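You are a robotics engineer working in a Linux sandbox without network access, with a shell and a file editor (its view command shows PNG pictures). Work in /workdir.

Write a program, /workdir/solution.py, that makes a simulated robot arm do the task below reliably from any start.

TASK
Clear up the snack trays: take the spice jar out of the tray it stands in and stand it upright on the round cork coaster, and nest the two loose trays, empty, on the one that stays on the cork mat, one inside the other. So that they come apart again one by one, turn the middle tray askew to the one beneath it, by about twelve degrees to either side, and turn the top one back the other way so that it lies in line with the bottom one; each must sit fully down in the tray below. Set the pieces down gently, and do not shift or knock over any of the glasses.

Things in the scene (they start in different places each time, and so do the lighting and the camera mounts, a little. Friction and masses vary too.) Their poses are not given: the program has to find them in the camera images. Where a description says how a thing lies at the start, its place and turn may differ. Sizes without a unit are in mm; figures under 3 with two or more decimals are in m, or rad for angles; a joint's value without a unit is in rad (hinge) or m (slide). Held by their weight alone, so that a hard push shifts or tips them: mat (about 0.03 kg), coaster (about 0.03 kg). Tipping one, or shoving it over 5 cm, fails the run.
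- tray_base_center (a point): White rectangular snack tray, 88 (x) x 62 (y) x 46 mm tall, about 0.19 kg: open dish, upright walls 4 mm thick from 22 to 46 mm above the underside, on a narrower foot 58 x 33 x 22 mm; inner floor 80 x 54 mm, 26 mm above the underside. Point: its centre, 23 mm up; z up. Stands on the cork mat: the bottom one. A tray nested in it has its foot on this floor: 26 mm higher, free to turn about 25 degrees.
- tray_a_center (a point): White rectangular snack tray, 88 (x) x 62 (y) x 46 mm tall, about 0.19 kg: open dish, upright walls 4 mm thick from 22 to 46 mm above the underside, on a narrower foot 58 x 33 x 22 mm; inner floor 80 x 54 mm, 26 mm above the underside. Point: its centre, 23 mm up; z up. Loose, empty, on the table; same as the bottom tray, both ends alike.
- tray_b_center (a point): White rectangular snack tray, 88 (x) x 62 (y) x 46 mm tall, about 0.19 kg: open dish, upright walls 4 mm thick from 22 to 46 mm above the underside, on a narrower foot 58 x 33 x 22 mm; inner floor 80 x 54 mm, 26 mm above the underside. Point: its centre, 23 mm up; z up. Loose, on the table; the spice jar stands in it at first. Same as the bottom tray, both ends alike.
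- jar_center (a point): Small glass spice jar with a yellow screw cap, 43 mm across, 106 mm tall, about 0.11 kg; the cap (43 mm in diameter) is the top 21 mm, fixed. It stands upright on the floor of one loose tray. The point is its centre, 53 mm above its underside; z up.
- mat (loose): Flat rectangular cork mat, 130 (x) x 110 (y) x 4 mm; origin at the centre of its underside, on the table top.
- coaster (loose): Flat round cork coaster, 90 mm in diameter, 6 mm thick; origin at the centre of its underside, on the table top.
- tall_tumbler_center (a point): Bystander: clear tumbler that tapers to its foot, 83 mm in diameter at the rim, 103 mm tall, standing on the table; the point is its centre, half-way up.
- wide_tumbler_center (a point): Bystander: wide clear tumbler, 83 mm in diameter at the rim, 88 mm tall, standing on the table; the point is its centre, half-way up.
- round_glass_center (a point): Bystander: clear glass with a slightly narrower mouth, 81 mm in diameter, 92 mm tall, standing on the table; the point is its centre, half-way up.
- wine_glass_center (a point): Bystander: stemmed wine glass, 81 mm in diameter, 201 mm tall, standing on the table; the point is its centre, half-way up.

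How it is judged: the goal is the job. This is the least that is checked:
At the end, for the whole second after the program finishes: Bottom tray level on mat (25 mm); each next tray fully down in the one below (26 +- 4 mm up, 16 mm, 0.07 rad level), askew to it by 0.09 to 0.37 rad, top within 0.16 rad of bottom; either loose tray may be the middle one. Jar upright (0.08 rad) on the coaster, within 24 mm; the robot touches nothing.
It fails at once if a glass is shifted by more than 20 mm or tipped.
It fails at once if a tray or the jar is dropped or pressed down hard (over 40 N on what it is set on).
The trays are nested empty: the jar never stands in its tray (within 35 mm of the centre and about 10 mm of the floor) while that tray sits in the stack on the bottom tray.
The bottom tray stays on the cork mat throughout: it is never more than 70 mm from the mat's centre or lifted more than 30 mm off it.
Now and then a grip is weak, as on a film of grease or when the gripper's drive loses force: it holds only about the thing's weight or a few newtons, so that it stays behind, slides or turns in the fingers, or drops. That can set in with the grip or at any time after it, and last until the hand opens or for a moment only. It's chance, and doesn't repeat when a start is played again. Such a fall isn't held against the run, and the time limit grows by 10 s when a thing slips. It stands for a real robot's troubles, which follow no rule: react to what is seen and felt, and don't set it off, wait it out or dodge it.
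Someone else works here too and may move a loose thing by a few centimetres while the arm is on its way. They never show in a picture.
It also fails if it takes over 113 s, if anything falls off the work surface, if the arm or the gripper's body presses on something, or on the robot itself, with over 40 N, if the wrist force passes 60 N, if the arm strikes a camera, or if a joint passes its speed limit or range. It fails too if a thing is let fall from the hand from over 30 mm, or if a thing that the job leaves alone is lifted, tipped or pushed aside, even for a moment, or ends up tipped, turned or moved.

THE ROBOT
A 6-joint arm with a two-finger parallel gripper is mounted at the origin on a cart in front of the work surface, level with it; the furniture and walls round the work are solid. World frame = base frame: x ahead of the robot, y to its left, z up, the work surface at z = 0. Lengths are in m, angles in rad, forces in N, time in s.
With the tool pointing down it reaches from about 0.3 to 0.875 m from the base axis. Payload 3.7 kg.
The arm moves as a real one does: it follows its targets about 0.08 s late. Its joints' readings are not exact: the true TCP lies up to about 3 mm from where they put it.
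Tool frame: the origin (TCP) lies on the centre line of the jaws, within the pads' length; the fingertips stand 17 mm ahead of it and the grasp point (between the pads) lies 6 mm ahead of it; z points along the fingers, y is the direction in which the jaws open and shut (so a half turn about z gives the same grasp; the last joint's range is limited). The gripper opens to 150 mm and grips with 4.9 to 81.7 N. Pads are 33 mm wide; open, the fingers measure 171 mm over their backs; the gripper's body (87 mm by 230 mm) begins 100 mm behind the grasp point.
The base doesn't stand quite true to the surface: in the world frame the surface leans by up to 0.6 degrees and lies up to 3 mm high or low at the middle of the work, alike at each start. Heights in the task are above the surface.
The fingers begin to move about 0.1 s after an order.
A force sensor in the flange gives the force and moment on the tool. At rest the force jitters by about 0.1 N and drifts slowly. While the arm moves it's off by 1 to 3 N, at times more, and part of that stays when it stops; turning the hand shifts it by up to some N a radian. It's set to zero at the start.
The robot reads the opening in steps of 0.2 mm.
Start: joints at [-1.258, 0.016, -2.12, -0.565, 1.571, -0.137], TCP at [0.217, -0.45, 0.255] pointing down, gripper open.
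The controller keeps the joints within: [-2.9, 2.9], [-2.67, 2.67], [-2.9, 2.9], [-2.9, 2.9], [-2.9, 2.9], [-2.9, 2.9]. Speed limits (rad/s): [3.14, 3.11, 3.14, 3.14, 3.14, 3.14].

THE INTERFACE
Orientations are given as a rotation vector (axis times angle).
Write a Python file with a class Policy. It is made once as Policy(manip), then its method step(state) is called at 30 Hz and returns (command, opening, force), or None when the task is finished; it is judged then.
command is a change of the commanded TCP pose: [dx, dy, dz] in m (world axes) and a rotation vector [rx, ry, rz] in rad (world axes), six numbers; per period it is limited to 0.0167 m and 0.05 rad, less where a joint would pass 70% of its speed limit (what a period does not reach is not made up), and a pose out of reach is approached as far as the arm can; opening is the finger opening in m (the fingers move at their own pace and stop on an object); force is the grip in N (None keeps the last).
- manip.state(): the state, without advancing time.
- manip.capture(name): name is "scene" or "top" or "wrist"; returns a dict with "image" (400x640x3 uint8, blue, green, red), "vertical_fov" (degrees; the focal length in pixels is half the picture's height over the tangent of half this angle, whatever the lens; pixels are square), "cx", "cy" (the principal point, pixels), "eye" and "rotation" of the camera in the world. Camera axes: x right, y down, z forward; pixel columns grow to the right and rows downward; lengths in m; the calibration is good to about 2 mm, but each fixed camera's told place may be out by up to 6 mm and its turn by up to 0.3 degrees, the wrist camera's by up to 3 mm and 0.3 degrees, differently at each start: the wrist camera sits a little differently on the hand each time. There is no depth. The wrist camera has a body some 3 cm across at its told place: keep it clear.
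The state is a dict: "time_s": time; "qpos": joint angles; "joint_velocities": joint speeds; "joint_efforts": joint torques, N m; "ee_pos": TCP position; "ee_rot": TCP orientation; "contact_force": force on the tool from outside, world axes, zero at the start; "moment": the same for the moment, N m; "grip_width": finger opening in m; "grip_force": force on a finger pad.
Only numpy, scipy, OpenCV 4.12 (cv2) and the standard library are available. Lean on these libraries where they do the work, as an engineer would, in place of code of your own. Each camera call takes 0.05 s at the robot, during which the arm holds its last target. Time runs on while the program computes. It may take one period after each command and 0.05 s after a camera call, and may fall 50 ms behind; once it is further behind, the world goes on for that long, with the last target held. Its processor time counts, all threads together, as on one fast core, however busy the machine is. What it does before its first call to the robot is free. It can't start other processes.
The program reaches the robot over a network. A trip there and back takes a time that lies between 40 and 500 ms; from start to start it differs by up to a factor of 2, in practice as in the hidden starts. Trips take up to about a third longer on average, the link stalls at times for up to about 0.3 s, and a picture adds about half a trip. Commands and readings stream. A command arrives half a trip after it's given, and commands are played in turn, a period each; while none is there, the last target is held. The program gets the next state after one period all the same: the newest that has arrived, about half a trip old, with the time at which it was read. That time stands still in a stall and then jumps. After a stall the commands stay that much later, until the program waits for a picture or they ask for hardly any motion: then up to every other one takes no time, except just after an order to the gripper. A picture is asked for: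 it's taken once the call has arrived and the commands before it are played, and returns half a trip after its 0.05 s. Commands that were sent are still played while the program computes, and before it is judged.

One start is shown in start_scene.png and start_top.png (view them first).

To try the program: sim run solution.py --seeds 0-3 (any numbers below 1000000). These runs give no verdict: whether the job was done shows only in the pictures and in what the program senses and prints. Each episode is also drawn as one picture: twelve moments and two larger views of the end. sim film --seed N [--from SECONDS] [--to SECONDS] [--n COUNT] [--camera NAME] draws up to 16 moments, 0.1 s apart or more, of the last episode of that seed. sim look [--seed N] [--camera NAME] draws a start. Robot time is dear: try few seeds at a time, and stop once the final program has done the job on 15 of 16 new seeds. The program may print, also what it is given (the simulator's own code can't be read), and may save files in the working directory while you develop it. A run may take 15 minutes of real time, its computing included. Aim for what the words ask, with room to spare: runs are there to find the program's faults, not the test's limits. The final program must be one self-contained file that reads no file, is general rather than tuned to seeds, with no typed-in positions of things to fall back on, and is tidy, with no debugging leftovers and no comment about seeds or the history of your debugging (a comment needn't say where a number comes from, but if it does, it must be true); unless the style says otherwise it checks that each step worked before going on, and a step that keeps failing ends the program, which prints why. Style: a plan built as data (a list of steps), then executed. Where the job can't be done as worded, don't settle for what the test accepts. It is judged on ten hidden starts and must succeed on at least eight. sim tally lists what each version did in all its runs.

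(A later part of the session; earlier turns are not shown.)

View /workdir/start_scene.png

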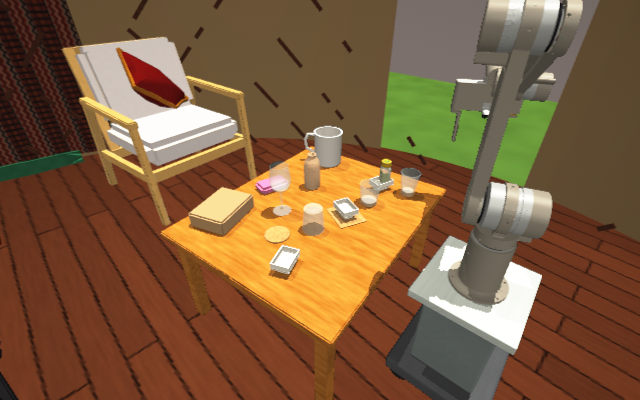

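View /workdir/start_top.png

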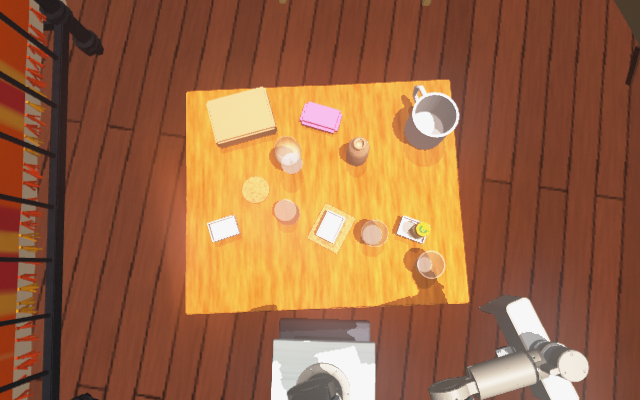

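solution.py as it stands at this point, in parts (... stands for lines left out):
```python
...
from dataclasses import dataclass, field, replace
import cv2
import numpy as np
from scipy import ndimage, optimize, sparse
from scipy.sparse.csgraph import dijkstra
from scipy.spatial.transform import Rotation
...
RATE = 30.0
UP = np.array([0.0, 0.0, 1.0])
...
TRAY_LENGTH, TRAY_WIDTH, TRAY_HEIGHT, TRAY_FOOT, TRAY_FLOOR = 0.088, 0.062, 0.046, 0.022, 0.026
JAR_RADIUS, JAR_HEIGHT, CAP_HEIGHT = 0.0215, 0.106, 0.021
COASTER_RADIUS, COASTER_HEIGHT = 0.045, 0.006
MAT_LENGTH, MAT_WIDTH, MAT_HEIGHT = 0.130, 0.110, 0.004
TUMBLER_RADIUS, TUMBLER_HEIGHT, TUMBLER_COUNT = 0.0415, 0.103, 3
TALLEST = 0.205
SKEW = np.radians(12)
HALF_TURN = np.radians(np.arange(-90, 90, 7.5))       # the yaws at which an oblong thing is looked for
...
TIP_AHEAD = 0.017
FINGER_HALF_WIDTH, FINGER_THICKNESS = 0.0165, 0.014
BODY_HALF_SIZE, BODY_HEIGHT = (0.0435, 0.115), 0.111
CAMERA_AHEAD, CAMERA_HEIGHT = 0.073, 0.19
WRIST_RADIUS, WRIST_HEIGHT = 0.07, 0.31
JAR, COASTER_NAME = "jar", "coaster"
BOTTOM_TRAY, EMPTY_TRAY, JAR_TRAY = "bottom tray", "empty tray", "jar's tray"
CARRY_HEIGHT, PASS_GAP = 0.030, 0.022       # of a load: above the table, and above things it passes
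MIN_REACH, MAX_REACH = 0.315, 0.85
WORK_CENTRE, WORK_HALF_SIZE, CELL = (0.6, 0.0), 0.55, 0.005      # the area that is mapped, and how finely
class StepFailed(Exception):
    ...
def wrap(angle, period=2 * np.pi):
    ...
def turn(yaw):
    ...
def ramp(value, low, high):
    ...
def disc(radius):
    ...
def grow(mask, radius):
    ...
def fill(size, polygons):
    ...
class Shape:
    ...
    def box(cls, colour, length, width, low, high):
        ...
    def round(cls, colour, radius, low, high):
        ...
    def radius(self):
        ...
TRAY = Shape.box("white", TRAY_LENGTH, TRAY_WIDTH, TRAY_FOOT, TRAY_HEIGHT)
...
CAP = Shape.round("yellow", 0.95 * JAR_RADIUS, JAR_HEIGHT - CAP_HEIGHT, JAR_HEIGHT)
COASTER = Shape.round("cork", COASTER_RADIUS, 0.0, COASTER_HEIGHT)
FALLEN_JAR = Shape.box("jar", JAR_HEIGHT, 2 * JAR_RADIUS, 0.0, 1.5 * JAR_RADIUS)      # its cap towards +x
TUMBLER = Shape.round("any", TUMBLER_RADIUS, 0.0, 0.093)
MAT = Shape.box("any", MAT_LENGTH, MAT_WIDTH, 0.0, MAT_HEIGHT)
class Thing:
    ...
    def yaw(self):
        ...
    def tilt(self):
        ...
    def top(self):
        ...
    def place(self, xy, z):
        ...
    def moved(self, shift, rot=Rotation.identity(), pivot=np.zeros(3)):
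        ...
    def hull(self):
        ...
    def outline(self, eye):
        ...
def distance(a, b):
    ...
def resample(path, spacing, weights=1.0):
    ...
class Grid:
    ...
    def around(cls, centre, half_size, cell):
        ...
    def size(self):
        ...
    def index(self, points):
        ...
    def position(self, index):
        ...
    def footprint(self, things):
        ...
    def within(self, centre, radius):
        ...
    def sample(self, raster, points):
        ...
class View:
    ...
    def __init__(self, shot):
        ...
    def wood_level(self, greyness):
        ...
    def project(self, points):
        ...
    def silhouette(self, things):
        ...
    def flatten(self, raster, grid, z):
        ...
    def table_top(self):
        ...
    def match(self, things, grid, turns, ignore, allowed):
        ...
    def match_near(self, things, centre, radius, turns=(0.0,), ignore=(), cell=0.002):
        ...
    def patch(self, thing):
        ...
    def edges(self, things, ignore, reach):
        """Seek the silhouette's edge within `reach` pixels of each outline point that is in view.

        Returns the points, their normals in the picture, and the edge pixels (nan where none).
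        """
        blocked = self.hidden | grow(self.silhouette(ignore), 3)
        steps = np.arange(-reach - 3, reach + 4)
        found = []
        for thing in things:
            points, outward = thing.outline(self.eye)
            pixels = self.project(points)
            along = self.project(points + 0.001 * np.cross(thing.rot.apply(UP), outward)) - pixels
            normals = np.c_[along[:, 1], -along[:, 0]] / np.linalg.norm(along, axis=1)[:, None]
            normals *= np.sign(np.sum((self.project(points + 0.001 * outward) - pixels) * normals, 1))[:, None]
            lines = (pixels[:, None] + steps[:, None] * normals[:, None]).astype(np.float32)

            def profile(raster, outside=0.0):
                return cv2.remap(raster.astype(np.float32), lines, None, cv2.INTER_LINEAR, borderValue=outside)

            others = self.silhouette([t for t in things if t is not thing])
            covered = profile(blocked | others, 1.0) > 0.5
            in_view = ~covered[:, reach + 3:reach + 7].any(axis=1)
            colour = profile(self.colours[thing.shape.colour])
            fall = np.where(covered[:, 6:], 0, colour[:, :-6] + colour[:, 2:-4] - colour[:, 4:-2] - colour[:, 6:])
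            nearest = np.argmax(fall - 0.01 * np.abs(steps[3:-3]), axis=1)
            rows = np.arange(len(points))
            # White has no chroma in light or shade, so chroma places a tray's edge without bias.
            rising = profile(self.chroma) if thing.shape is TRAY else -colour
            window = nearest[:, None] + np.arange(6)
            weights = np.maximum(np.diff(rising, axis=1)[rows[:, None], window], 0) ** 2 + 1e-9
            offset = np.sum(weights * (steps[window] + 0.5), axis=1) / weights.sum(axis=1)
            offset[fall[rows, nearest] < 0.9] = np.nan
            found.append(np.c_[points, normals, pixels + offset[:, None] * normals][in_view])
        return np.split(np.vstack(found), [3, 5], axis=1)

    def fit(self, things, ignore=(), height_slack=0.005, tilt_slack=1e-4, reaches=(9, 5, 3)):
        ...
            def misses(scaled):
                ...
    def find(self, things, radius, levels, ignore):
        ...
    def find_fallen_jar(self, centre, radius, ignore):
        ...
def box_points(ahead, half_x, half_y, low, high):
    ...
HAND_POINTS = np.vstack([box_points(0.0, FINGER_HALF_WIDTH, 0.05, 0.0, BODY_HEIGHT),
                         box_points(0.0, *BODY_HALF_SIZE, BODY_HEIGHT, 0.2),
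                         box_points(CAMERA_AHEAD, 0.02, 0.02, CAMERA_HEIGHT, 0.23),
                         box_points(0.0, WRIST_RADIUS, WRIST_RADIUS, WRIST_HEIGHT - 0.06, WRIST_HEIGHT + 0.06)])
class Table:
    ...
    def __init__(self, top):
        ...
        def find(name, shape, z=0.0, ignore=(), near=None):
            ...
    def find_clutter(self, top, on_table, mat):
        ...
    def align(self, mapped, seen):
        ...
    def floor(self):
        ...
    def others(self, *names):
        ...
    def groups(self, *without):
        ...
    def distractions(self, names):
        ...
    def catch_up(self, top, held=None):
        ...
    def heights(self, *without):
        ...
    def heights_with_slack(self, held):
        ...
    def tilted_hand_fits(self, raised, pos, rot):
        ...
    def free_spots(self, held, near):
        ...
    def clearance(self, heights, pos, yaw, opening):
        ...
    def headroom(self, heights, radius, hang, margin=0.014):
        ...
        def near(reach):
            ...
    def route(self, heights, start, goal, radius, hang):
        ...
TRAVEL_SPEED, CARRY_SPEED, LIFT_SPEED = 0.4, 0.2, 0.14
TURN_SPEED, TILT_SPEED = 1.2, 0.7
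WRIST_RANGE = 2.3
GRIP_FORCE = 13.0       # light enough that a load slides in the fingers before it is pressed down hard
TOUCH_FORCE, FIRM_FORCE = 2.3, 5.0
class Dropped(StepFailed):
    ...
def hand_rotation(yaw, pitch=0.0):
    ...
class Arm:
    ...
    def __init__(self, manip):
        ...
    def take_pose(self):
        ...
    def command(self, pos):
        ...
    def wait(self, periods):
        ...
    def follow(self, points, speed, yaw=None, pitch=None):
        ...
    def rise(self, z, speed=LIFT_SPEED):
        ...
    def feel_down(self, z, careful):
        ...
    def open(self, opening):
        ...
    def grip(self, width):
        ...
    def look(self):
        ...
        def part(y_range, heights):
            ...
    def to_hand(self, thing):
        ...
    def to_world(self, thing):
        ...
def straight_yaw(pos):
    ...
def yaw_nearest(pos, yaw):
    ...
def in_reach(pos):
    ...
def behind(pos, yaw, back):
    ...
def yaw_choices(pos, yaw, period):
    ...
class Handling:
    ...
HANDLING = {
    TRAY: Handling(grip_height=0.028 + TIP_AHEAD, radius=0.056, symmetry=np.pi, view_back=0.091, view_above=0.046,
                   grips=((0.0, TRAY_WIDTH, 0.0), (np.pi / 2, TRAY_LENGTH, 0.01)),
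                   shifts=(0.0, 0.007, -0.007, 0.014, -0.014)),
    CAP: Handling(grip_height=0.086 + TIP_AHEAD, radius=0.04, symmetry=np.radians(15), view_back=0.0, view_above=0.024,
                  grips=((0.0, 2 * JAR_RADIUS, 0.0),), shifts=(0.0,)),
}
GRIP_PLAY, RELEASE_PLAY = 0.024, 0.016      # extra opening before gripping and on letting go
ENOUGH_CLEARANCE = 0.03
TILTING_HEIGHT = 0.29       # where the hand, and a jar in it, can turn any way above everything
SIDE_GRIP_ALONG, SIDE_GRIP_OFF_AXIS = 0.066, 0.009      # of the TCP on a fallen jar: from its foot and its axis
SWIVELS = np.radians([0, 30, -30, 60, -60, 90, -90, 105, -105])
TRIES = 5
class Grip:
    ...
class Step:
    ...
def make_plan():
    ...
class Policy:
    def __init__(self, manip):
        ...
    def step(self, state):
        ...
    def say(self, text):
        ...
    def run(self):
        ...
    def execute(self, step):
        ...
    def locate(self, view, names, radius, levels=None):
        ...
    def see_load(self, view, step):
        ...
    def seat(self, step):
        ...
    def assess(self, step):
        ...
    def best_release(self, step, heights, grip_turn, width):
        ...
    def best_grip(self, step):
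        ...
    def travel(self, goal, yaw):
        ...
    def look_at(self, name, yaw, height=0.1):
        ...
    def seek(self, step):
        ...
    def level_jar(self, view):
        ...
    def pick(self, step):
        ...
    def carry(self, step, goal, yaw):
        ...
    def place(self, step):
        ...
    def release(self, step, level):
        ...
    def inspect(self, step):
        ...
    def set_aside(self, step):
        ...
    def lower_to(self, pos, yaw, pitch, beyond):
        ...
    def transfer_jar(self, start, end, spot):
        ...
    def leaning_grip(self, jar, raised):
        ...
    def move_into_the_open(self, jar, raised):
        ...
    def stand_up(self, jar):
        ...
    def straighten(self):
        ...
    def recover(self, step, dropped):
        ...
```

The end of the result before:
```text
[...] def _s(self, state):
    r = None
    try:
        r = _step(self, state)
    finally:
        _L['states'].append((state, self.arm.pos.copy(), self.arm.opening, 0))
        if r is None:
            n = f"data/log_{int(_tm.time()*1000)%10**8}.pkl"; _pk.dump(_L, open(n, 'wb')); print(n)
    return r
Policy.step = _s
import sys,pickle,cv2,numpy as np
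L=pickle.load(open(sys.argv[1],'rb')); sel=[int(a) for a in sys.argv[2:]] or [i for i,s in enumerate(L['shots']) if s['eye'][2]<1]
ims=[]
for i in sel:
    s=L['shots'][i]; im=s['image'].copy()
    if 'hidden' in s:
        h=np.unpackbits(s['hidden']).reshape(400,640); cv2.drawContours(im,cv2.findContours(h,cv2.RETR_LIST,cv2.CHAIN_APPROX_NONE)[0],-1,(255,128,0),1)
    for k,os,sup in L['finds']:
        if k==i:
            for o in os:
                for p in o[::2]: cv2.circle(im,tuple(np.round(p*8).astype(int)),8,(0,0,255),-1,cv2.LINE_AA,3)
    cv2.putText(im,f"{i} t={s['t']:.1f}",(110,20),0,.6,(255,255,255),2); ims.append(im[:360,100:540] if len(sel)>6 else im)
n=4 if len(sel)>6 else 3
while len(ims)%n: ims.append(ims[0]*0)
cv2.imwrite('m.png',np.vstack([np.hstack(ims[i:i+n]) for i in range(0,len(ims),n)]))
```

```bash
cd /workdir && cp solution.py dev/v4.py && ls -t data/log_*.pkl | head -40 | wc -l && cat > dev/t12.py <<'E'
import sys,pickle,glob,numpy as np,cv2
sys.path.insert(0,'.')
import importlib.util
def load(src,name):
    spec=importlib.util.spec_from_loader(name,None); m=importlib.util.module_from_spec(spec); sys.modules[name]=m; exec(src,m.__dict__); return m
src=open('dev/v4.py').read()
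A=load(src,'A')
B=load(src.replace("offset[fall[rows, nearest] < 0.9] = np.nan","offset[fall[rows, nearest] < (0.45 if thing.shape is TRAY else 0.9)] = np.nan"),'B')
L=pickle.load(open('data/log_20106781.pkl','rb'))
from scipy import optimize
for k,os_,sup in L['finds']:
    s=L['shots'][k]
    if s['eye'][2]>1 or len(os_)!=1 or len(os_[0])!=len(A.TRAY.points): continue
    out=[]
    for M in (A,B):
        v=M.View(s); v.hidden=np.unpackbits(s['hidden']).reshape(400,640)>0
        def T(p): return M.Thing(M.TRAY,p[:3],M.turn(p[3]))
        c=os_[0].mean(0); ray=np.linalg.solve(v.matrix,[*c,1]); p0=v.eye+ray*(0.06-v.eye[2])/ray[2]
        best=min((optimize.least_squares(lambda p:(v.project(T(p).outline(v.eye)[0])-os_[0]).ravel(),[p0[0],p0[1],0.02,y],loss='cauchy') for y in np.arange(-3,3.2,0.8)),key=lambda r:r.cost)
        t=T(best.x); (f,),su=v.fit([t],[],height_slack=0.01)
        (g,),sw=v.fit([t.moved(np.array([0.02,0.02,0]),M.turn(0.5),t.pos)],[],height_slack=0.01)
        out.append(f"{np.round(f.pos*1000,1)} {np.degrees(f.yaw):.1f} sup {su:.2f} wrong {sw:.2f}")
    print(k,f"{sup:.2f}",' | '.join(out))
E
python3 dev/t12.py
```

```text
23
1 1.00 [ 493.7 -326.4    1.3] -66.5 sup 0.87 wrong 0.00 | [ 493.7 -326.4    1.4] -66.5 sup 0.89 wrong 0.24
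6 0.85 [666.1 274.5   3.1] -2.5 sup 0.85 wrong 0.00 | [666.2 274.5   2.9] -2.5 sup 0.97 wrong 0.03
7 1.00 [666.1 274.5   2.2] -2.6 sup 1.00 wrong 0.00 | [666.1 274.5   2.2] -2.6 sup 1.00 wrong 0.00
9 0.96 [474.7  57.    6.1] -14.9 sup 0.92 wrong 0.00 | [474.7  57.    6.1] -14.9 sup 0.98 wrong 0.00
9 0.91 [396.5 102.8  95.9] -26.8 sup 0.85 wrong 0.00 | [396.5 102.8  95.9] -26.8 sup 0.93 wrong 0.00
10 0.85 [475.2  56.7  32.3] -27.2 sup 0.72 wrong 0.00 | [475.2  56.7  32.4] -27.2 sup 0.81 wrong 0.13
11 0.80 [ 4.946e+02 -3.252e+02 -1.000e-01] -66.5 sup 0.80 wrong 0.00 | [ 4.946e+02 -3.252e+02 -1.000e-01] -66.5 sup 0.84 wrong 0.00
12 0.90 [ 494.4 -324.9   -1.1] -66.3 sup 0.90 wrong 0.00 | [ 494.4 -325.    -1.2] -66.3 sup 1.00 wrong 0.00
14 0.81 [ 497.3 -328.3    1.2] -65.3 sup 0.81 wrong 0.00 | [ 497.3 -328.3    1.3] -65.4 sup 0.87 wrong 0.00
14 0.81 [ 497.3 -328.3    1.2] -65.3 sup 0.81 wrong 0.00 | [ 497.3 -328.3    1.3] -65.4 sup 0.87 wrong 0.00
15 0.88 [ 496.9 -328.    -1.3] -65.1 sup 0.90 wrong 0.00 | [ 496.9 -328.    -1.3] -65.1 sup 1.00 wrong 0.00
17 0.95 [452.4 -31.  124.2] -15.5 sup 0.99 wrong 0.00 | [452.4 -31.  124.2] -15.5 sup 0.99 wrong 0.00
18 0.66 [474.6  59.3  58.7] -16.0 sup 0.66 wrong 0.14 | [474.6  59.2  59. ] -16.0 sup 0.70 wrong 0.16
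19 0.76 [474.1  57.   59.5] -15.8 sup 0.75 wrong 0.00 | [474.1  57.   59.7] -15.8 sup 0.78 wrong 0.08
19 0.96 [474.1  57.   59.5] -15.8 sup 0.75 wrong 0.00 | [474.1  57.   59.7] -15.8 sup 0.78 wrong 0.08
```

```bash
cd /workdir && python3 - <<'E'
import pickle,numpy as np
L=pickle.load(open('data/log_20106781.pkl','rb'))
print([(i,round(s['t'],1)) for i,s in enumerate(L['shots'])])
t0,t1=L['shots'][12]['t'],L['shots'][14]['t']
for s,p,o,_ in L['states'][::3]:
    if t0+1.5<s['time_s']<t1: print(f"{s['time_s']:.2f} z {s['ee_pos'][2]*1000:.1f} w {s['grip_width']*1000:.1f} gf {s['grip_force']:.1f} F {np.round(s['contact_force'],1)} o {o:.3f}")
E
sim tally 2>&1 | tail -30
```

```text
[(0, 0), (1, 2.4), (2, 4.1), (3, 8.1), (4, 13.6), (5, 17.6), (6, 19.3), (7, 21.2), (8, 25.2), (9, 29.7), (10, 35.6), (11, 37.9), (12, 40.0), (13, 43.9), (14, 46.5), (15, 48.6), (16, 52.7), (17, 57.0), (18, 62.6), (19, 65.7), (20, 65.7)]
41.62 z 66.3 w 112.0 gf 0.0 F [ 2.2 -0.7  0.8] o 0.112
41.72 z 66.4 w 112.0 gf 0.0 F [ 1.6 -0.4  0.3] o 0.112
41.82 z 66.5 w 112.0 gf 0.0 F [ 1.9 -0.6  0.8] o 0.112
41.92 z 65.2 w 112.0 gf 0.0 F [ 1.8 -0.3  0.4] o 0.112
42.02 z 63.5 w 112.0 gf 0.0 F [ 2.1 -0.4  0.8] o 0.112
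42.12 z 62.6 w 112.0 gf 0.0 F [ 2.1 -0.5  0.9] o 0.112
42.23 z 62.4 w 112.0 gf 0.0 F [ 1.5 -0.4  1.1] o 0.112
42.32 z 61.4 w 112.0 gf 0.0 F [ 1.8 -0.8  0.9] o 0.112
42.42 z 59.6 w 112.0 gf 0.0 F [ 1.8 -0.9  0.6] o 0.112
42.48 z 59.0 w 112.0 gf 0.0 F [ 1.3 -1.4  0.5] o 0.112
42.62 z 58.5 w 112.0 gf 0.0 F [ 2.3 -1.1  0.5] o 0.112
42.72 z 57.1 w 112.0 gf 0.0 F [ 2.5 -1.2 -0.3] o 0.112
42.82 z 54.0 w 112.0 gf 0.0 F [ 2.3 -0.9  1.4] o 0.112
42.92 z 50.7 w 112.0 gf 0.0 F [ 1.7 -1.2 -0.1] o 0.112
43.02 z 49.5 w 112.0 gf 0.0 F [ 2.1 -0.7  0.4] o 0.112
43.12 z 48.2 w 112.0 gf 0.0 F [ 2.7 -0.1  1.4] o 0.112
43.23 z 45.3 w 112.0 gf 0.0 F [ 2.4 -0.2  0.5] o 0.112
43.33 z 43.2 w 112.0 gf 0.0 F [ 2.3 -0.2 -0.1] o 0.000
43.41 z 43.2 w 112.0 gf 0.0 F [ 2.3 -0.8  0.3] o 0.000
43.52 z 43.2 w 112.0 gf 0.0 F [ 2.5 -0.2  0.2] o 0.000
43.62 z 43.2 w 110.7 gf 0.0 F [ 2.4 -0.6  0.1] o 0.000
43.73 z 43.2 w 95.6 gf 0.0 F [ 2.5 -0.5  0.5] o 0.000
43.82 z 43.2 w 87.9 gf 13.0 F [ 2.5 -0.7 -1.3] o 0.000
43.91 z 43.2 w 87.9 gf 13.0 F [ 2.1 -0.5 -1.9] o 0.000
44.48 z 43.7 w 87.9 gf 13.0 F [ 1.7 -0.3 -2.1] o 0.000
44.57 z 43.7 w 87.9 gf 13.0 F [ 1.8 -0.3 -2.2] o 0.000
44.68 z 43.8 w 87.9 gf 13.0 F [ 1.9 -0.3 -2.3] o 0.000
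44.78 z 45.1 w 87.9 gf 13.0 F [ 2.   0.4 -2.8] o 0.000
44.88 z 49.0 w 87.9 gf 13.0 F [ 2.6 -0.8 -3.4] o 0.000
44.97 z 58.3 w 87.6 gf 12.9 F [ 1.4 -1.  -3.9] o 0.000
45.08 z 74.0 w 52.2 gf 0.0 F [1.6 0.6 1.6] o 0.000
45.18 z 89.0 w 14.1 gf 0.0 F [ 2.1 -1.1  0.7] o 0.000
45.27 z 100.9 w 2.0 gf 0.0 F [ 0.6 -0.8 -0.5] o 0.000
45.37 z 108.8 w 0.5 gf 0.0 F [ 2.4 -0.   1. ] o 0.000
45.48 z 108.6 w 0.5 gf 0.0 F [ 2.2  0.6 -1.9] o 0.000
45.58 z 114.8 w 0.5 gf 0.0 F [ 2.4 -0.1 -0.6] o 0.000
45.67 z 128.1 w 0.5 gf 0.0 F [1.7 0.1 0.8] o 0.000
45.77 z 140.8 w 0.5 gf 0.0 F [2.8 0.1 0.5] o 0.000
45.88 z 154.4 w 0.5 gf 0.0 F [ 2.  -0.3 -0.6] o 0.112
45.98 z 163.2 w 0.5 gf 0.0 F [ 2.4 -0.6  1. ] o 0.112
46.08 z 165.4 w 0.5 gf 0.0 F [ 2.9 -1.1  0.7] o 0.112
46.18 z 164.8 w 3.4 gf 0.0 F [ 3.  -1.2 -0.8] o 0.112
46.28 z 170.3 w 18.2 gf 0.0 F [ 3.  -0.1 -0.9] o 0.112
46.38 z 185.9 w 35.6 gf 0.0 F [3.7 0.9 0.5] o 0.112
46.48 z 198.0 w 51.8 gf 0.0 F [ 2.2 -1.8  2.5] o 0.112
versions 1-5: 9 runs
version 6, dev/dbg.py: 6 runs, on seeds 15,24,100-103; peak wrist force 20 N, highest fall 0 mm, largest shift of a thing to be left alone 0 mm
version 7, dev/dbg_drop.py: 1 runs, on seeds 103; peak wrist force 2 N, highest fall 13 mm, largest shift of a thing to be left alone 0 mm
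version 8, dev/dbg_drop.py: 1 runs, on seeds 101; peak wrist force 17 N, highest fall 40 mm, largest shift of a thing to be left alone 0 mm
version 9, dev/dbg_drop.py: 1 runs, on seeds 103; peak wrist force 3 N, highest fall 17 mm, largest shift of a thing to be left alone 0 mm
version 10, dev/dbg_drop.py: 1 runs, on seeds 101; peak wrist force 3 N, highest fall 14 mm, largest shift of a thing to be left alone 7 mm
version 11, dev/dbg_drop.py: 1 runs, on seeds 103; peak wrist force 16 N, highest fall 13 mm, largest shift of a thing to be left alone 0 mm
version 12, dev/dbg_drop.py: 1 runs, on seeds 101; peak wrist force 16 N, highest fall 9 mm, largest shift of a thing to be left alone 10 mm
version 13, dev/dbg_drop.py: 1 runs, on seeds 101; peak wrist force 17 N, highest fall 33 mm, largest shift of a thing to be left alone 8 mm
version 14, dev/dbg_drop.py: 1 runs, on seeds 102; peak wrist force 16 N, highest fall 24 mm, largest shift of a thing to be left alone 0 mm
version 15, dev/dbg_drop.py: 1 runs, on seeds 104; peak wrist force 16 N, highest fall 0 mm, largest shift of a thing to be left alone 0 mm
version 16, solution.py as it stands: 10 runs, on seeds 56,71,2000-2007; peak wrist force 23 N, highest fall 0 mm, largest shift of a thing to be left alone 0 mm
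version 17, dev/dbg.py: 1 runs, on seeds 2000; peak wrist force 22 N, highest fall 0 mm, largest shift of a thing to be left alone 0 mm
```

```bash
cd /workdir && cat > dev/t13.py <<'E'
import sys,pickle,glob,numpy as np,cv2,importlib.util
from scipy import optimize
def load(src,name):
    spec=importlib.util.spec_from_loader(name,None); m=importlib.util.module_from_spec(spec); sys.modules[name]=m; exec(src,m.__dict__); return m
src=open('dev/v4.py').read()
A=load(src,'A')
B=load(src.replace("offset[fall[rows, nearest] < 0.9] = np.nan","offset[fall[rows, nearest] < (0.45 if thing.shape is TRAY else 0.9)] = np.nan"),'B')
C=load(src.replace("colour = profile(self.colours[thing.shape.colour])","colour = profile(2.5 * self.pale if thing.shape is TRAY else self.colours[thing.shape.colour])"),'C')
D=load(src.replace("colour = profile(self.colours[thing.shape.colour])","colour = profile(ramp(self.pale, 0.6, 0.9) if thing.shape is TRAY else self.colours[thing.shape.colour])"),'D')
R=[]
for fn in sorted(glob.glob('data/log_*.pkl')):
  L=pickle.load(open(fn,'rb'))
  for k,os_,sup in L['finds']:
    s=L['shots'][k]
    if s['eye'][2]>1 or len(os_)!=1 or len(os_[0])!=len(A.TRAY.points) or 'hidden' not in s or sup<0.5 or sup>0.92: continue
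    out=[];best=None
    for M in (A,B,C,D):
        v=M.View(s); v.hidden=np.unpackbits(s['hidden']).reshape(400,640)>0
        def T(p): return M.Thing(M.TRAY,p[:3],M.turn(p[3]))
        if best is None:
            c=os_[0].mean(0); ray=np.linalg.solve(v.matrix,[*c,1]); p0=v.eye+ray*(0.06-v.eye[2])/ray[2]
            best=min((optimize.least_squares(lambda p:(v.project(T(p).outline(v.eye)[0])-os_[0]).ravel(),[p0[0],p0[1],0.02,y],loss='cauchy') for y in np.arange(-3,3.2,1.5)),key=lambda r:r.cost)
        t=T(best.x); (f,),su=v.fit([t],[],height_slack=0.01)
        out.append(su)
    R.append(out); print(fn,k,f"{sup:.2f}",np.round(out,2))
print(np.mean(R,0),np.min(R,0))
E
python3 dev/t13.py
```

```text
data/log_17753131.pkl 10 0.83 [0.45 0.45 0.45 0.45]
data/log_17753131.pkl 11 0.81 [0.54 0.36 0.35 0.38]
data/log_17753131.pkl 17 0.70 [0.77 0.77 0.81 0.77]
data/log_17753131.pkl 18 0.90 [0.61 0.61 0.61 0.62]
data/log_18001083.pkl 13 0.66 [0.69 0.77 0.77 0.8 ]
data/log_18001083.pkl 13 0.66 [0.69 0.77 0.77 0.8 ]
data/log_18154843.pkl 9 0.90 [0.88 0.9  0.9  0.9 ]
data/log_18155668.pkl 14 0.80 [0.8  0.82 0.8  0.82]
data/log_18449616.pkl 14 0.91 [0.91 0.91 0.91 0.91]
data/log_18454517.pkl 9 0.88 [0.88 0.9  0.9  0.9 ]
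data/log_18454517.pkl 14 0.66 [0.67 0.69 0.69 0.69]
data/log_18681950.pkl 10 0.68 [0.54 0.54 0.54 0.54]
data/log_20106781.pkl 6 0.85 [0.85 0.97 0.88 0.95]
data/log_20106781.pkl 9 0.91 [0.85 0.93 0.92 0.94]
data/log_20106781.pkl 10 0.85 [0.72 0.81 0.69 0.78]
data/log_20106781.pkl 11 0.80 [0.8  0.84 0.83 0.86]
data/log_20106781.pkl 12 0.90 [0.9  1.   1.   0.76]
data/log_20106781.pkl 14 0.81 [0.81 0.87 0.84 0.9 ]
data/log_20106781.pkl 14 0.81 [0.81 0.87 0.84 0.9 ]
data/log_20106781.pkl 15 0.88 [0.9  1.   1.   0.74]
data/log_20106781.pkl 18 0.66 [0.66 0.7  0.67 0.71]
data/log_20106781.pkl 19 0.76 [0.75 0.78 0.75 0.72]
[0.74866637 0.78427467 0.76880486 0.76504744] [0.44642857 0.36046512 0.34883721 0.38372093]
```

```bash
cd /workdir && cmp solution.py dev/v4.py && sim run solution.py --seeds 2008-2011 2>&1 | tail -60
```

```text
seed 2008: ran (53.58 s, 1.76 s of it while the program computed)
  peaks (forces smoothed over 0.04 s; joint_speed as a share of its limit): {'wrist_N': 16.96, 'joint_speed': 0.36}
  printed:
     17.5 s  jar onto coaster: 2.4 mm off centre, +0.8 mm in height
     34.5 s  empty tray onto bottom tray: 0.9 mm off centre, -0.4 mm in height, -11.9 degrees to the bottom tray
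     51.8 s  jar's tray onto empty tray: 1.6 mm off centre, +1.1 mm in height, +0.2 degrees to the bottom tray
     51.8 s  done
seed 2009: ran (60.73 s, 1.93 s of it while the program computed)
  peaks (forces smoothed over 0.04 s; joint_speed as a share of its limit): {'wrist_N': 18.59, 'joint_speed': 0.52}; upsets: ['tray_a was moved 31 mm at 1.6 s']
  printed:
     15.6 s  jar onto coaster: 2.3 mm off centre, -0.5 mm in height
     33.9 s  empty tray onto bottom tray: 1.3 mm off centre, +0.7 mm in height, +12.2 degrees to the bottom tray
     42.0 s  jar's tray onto empty tray failed: it slipped out of the fingers
     59.0 s  jar's tray onto empty tray: 0.6 mm off centre, -0.2 mm in height, -0.4 degrees to the bottom tray
     59.0 s  done
seed 2010: ran (54.83 s, 1.81 s of it while the program computed)
  peaks (forces smoothed over 0.04 s; joint_speed as a share of its limit): {'wrist_N': 17.65, 'joint_speed': 0.36}
  printed:
     18.8 s  jar onto coaster: 2.2 mm off centre, +0.7 mm in height
     35.8 s  empty tray onto bottom tray: 1.4 mm off centre, +0.1 mm in height, -12.0 degrees to the bottom tray
     52.9 s  jar's tray onto empty tray: 1.2 mm off centre, +1.1 mm in height, -0.0 degrees to the bottom tray
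     52.9 s  done
seed 2011: ran (52.58 s, 1.8 s of it while the program computed)
  peaks (forces smoothed over 0.04 s; joint_speed as a share of its limit): {'wrist_N': 14.62, 'joint_speed': 0.32}; upsets: ['tray_a was moved 30 mm at 16.6 s']
  printed:
     15.6 s  jar onto coaster: 3.5 mm off centre, -0.2 mm in height
     17.4 s  the empty tray has been moved
     34.3 s  empty tray onto bottom tray: 1.0 mm off centre, +0.0 mm in height, +12.0 degrees to the bottom tray
     50.9 s  jar's tray onto empty tray: 1.3 mm off centre, +1.4 mm in height, -0.2 degrees to the bottom tray
     50.9 s  done
seed 2008 drawn, picture: /workdir/pics/film_39_2008.png
seed 2009 drawn, picture: /workdir/pics/film_39_2009.png
seed 2010 drawn, picture: /workdir/pics/film_39_2010.png
seed 2011 drawn, picture: /workdir/pics/film_39_2011.png
4 run
```

```bash
cd /workdir && sim run solution.py --seeds 2012-2015 2>&1 | tail -60
```

View /workdir/pics/film_39_2009.png

```text
seed 2012: ran (61.93 s, 2.14 s of it while the program computed)
  peaks (forces smoothed over 0.04 s; joint_speed as a share of its limit): {'wrist_N': 19.26, 'joint_speed': 0.41}
  printed:
     17.5 s  jar onto coaster: 3.6 mm off centre, -0.9 mm in height
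     34.2 s  empty tray onto bottom tray: 1.3 mm off centre, +0.3 mm in height, -12.1 degrees to the bottom tray
     42.6 s  jar's tray onto empty tray failed: it slipped out of the fingers
     60.3 s  jar's tray onto empty tray: 0.7 mm off centre, +0.4 mm in height, -0.2 degrees to the bottom tray
     60.3 s  done
seed 2013: ran (50.96 s, 1.86 s of it while the program computed)
  peaks (forces smoothed over 0.04 s; joint_speed as a share of its limit): {'wrist_N': 21.1, 'joint_speed': 0.39}; upsets: ['tray_a was moved 24 mm at 16.3 s']
  printed:
     15.0 s  jar onto coaster: 3.7 mm off centre, +0.9 mm in height
     17.4 s  the empty tray has been moved
     31.9 s  empty tray onto bottom tray: 1.2 mm off centre, +0.2 mm in height, -12.1 degrees to the bottom tray
     49.3 s  jar's tray onto empty tray: 1.4 mm off centre, +1.6 mm in height, +0.5 degrees to the bottom tray
     49.3 s  done
seed 2014: ran (54.63 s, 1.88 s of it while the program computed)
  peaks (forces smoothed over 0.04 s; joint_speed as a share of its limit): {'wrist_N': 21.96, 'joint_speed': 0.42}; upsets: ['tray_a was moved 28 mm at 1.6 s']
  printed:
     17.4 s  jar onto coaster: 2.9 mm off centre, -1.2 mm in height
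     35.6 s  empty tray onto bottom tray: 0.7 mm off centre, -0.5 mm in height, -12.3 degrees to the bottom tray
     52.9 s  jar's tray onto empty tray: 0.3 mm off centre, +0.7 mm in height, +0.3 degrees to the bottom tray
     52.9 s  done
seed 2015: ran (60.24 s, 1.89 s of it while the program computed)
  peaks (forces smoothed over 0.04 s; joint_speed as a share of its limit): {'wrist_N': 20.68, 'joint_speed': 0.34}; upsets: ['tray_a was moved 31 mm at 18.1 s']
  printed:
     16.4 s  jar onto coaster: 3.3 mm off centre, +0.8 mm in height
     18.9 s  the empty tray has been moved
     36.6 s  empty tray onto bottom tray: 1.5 mm off centre, -0.2 mm in height, +12.1 degrees to the bottom tray
     58.4 s  jar's tray onto empty tray: 0.5 mm off centre, -0.5 mm in height, -0.1 degrees to the bottom tray
     58.4 s  done
seed 2012 drawn, picture: /workdir/pics/film_43_2012.png
seed 2013 drawn, picture: /workdir/pics/film_43_2013.png
seed 2014 drawn, picture: /workdir/pics/film_43_2014.png
seed 2015 drawn, picture: /workdir/pics/film_43_2015.png
4 run
```

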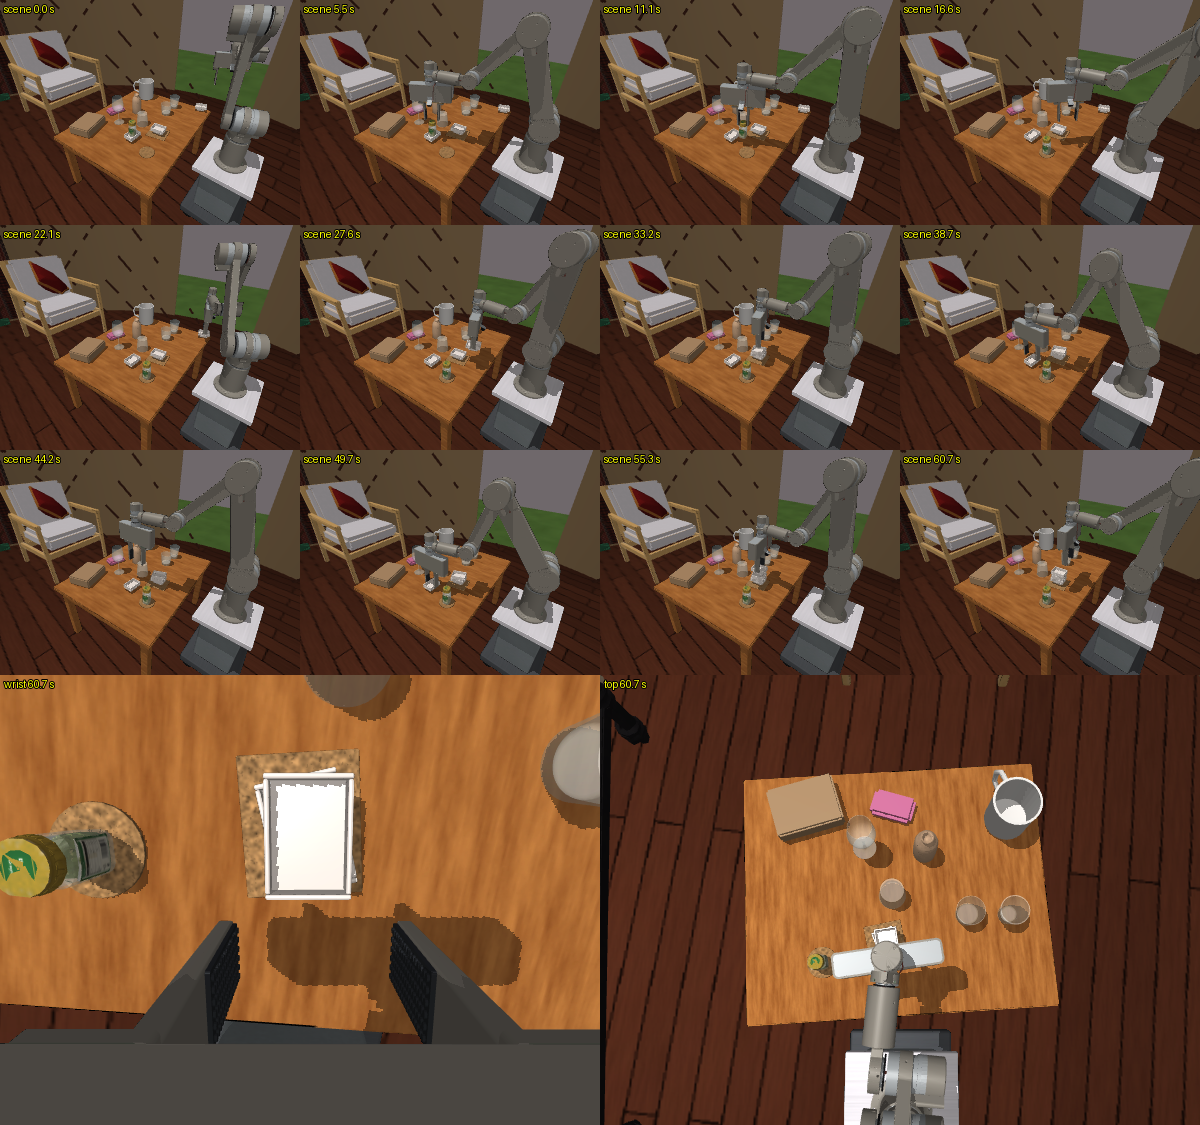

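```bash
cd /workdir && sim film --seed 2009 --from 40.6 --to 42.4 --n 16 --camera wrist; sim film --seed 2012 --from 41.2 --to 43.0 --n 16 --camera wrist; sim tally | tail -3; python3 - <<'E'
import cv2,numpy as np,glob
ims=[]
for s in range(2008,2016):
    f=sorted(glob.glob(f'pics/film_39_{s}.png')+glob.glob(f'pics/film_43_{s}.png'))[0]
    im=cv2.imread(f)[675:]; im=cv2.resize(im,None,fx=.7,fy=.7); cv2.putText(im,str(s),(150,25),0,.8,(255,255,255),2); ims.append(im)
cv2.imwrite('m.png',np.vstack([np.hstack(ims[i:i+2]) for i in range(0,8,2)]))
E
```

View /workdir/m.png

```text
picture: /workdir/pics/part_4_2009.png
picture: /workdir/pics/part_5_2012.png
version 15, dev/dbg_drop.py: 1 runs, on seeds 104; peak wrist force 16 N, highest fall 0 mm, largest shift of a thing to be left alone 0 mm
version 16, solution.py as it stands: 18 runs, on seeds 56,71,2000-2015; peak wrist force 23 N, highest fall 0 mm, largest shift of a thing to be left alone 0 mm
version 17, dev/dbg.py: 1 runs, on seeds 2000; peak wrist force 22 N, highest fall 0 mm, largest shift of a thing to be left alone 0 mm
```

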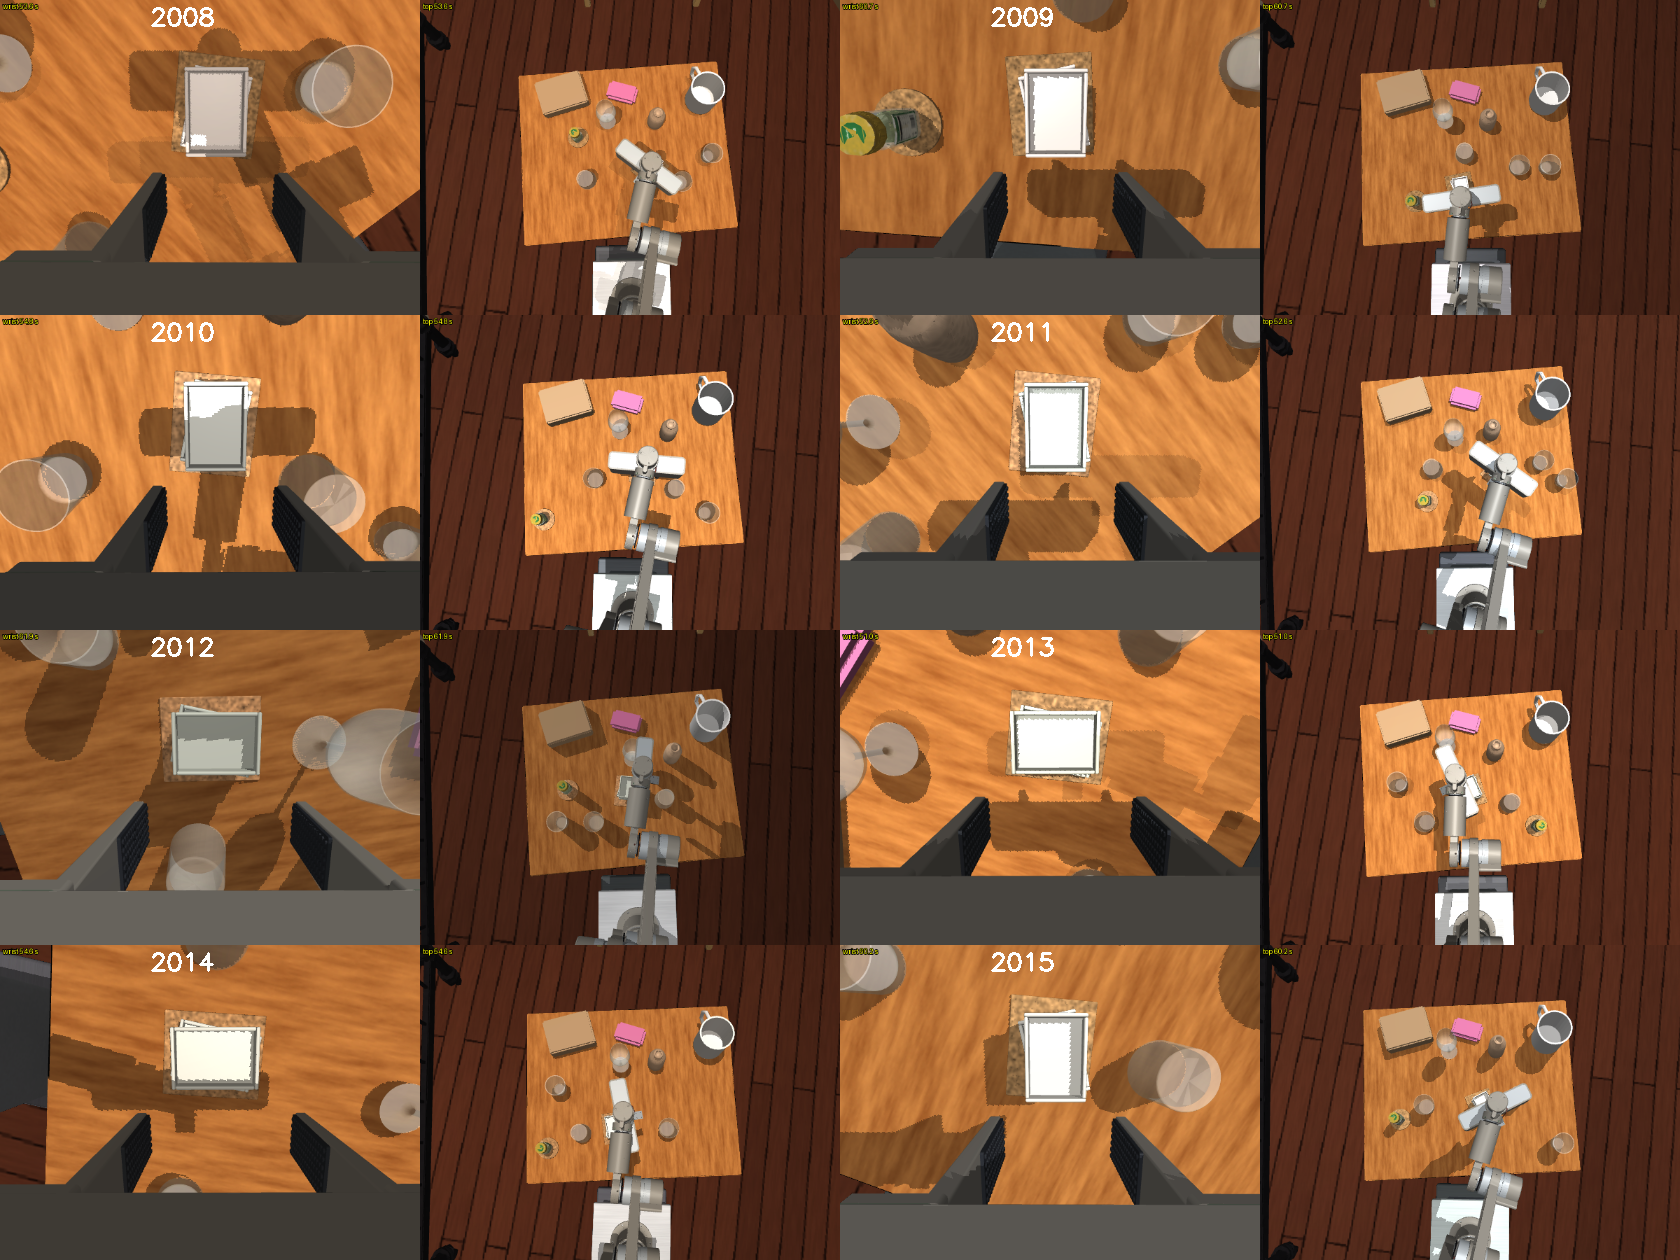

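View /workdir/pics/part_4_2009.png

View /workdir/pics/part_5_2012.png

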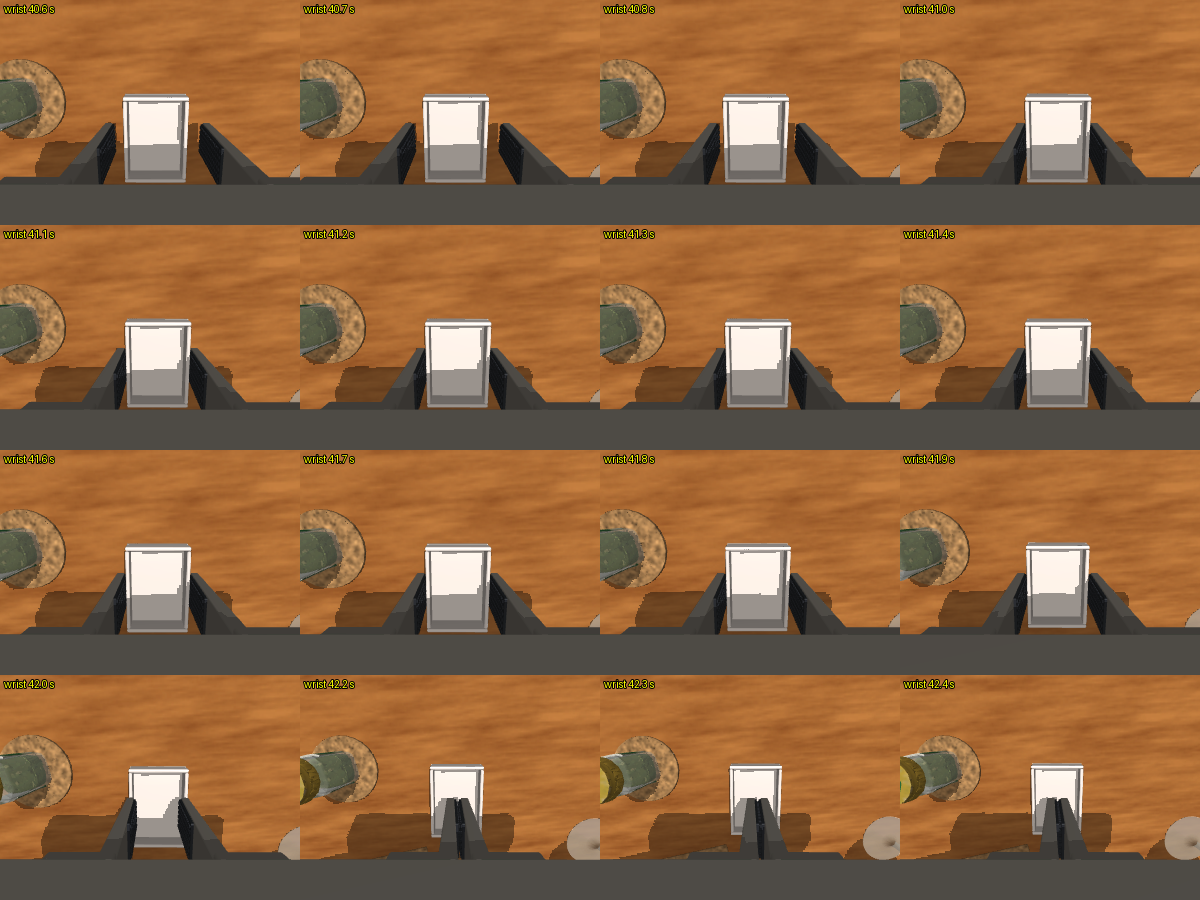

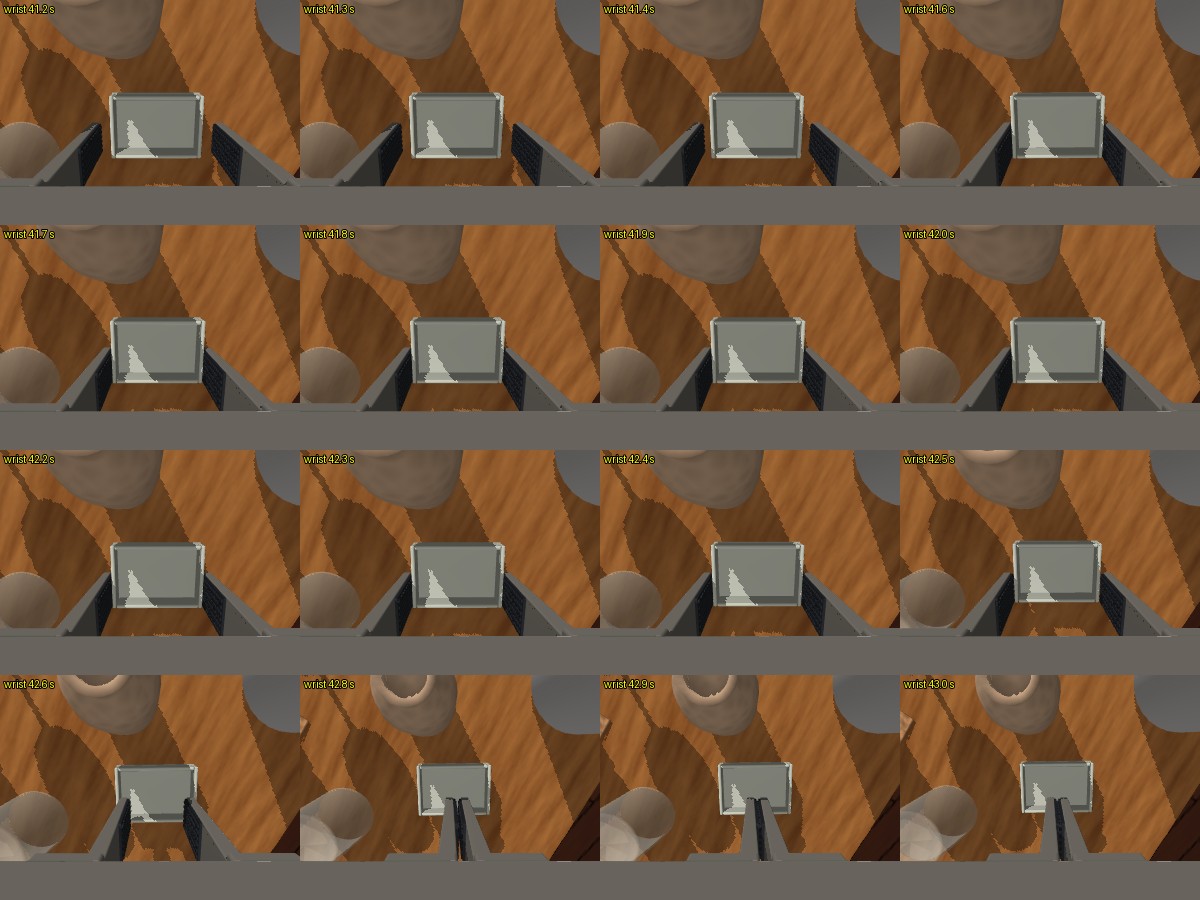

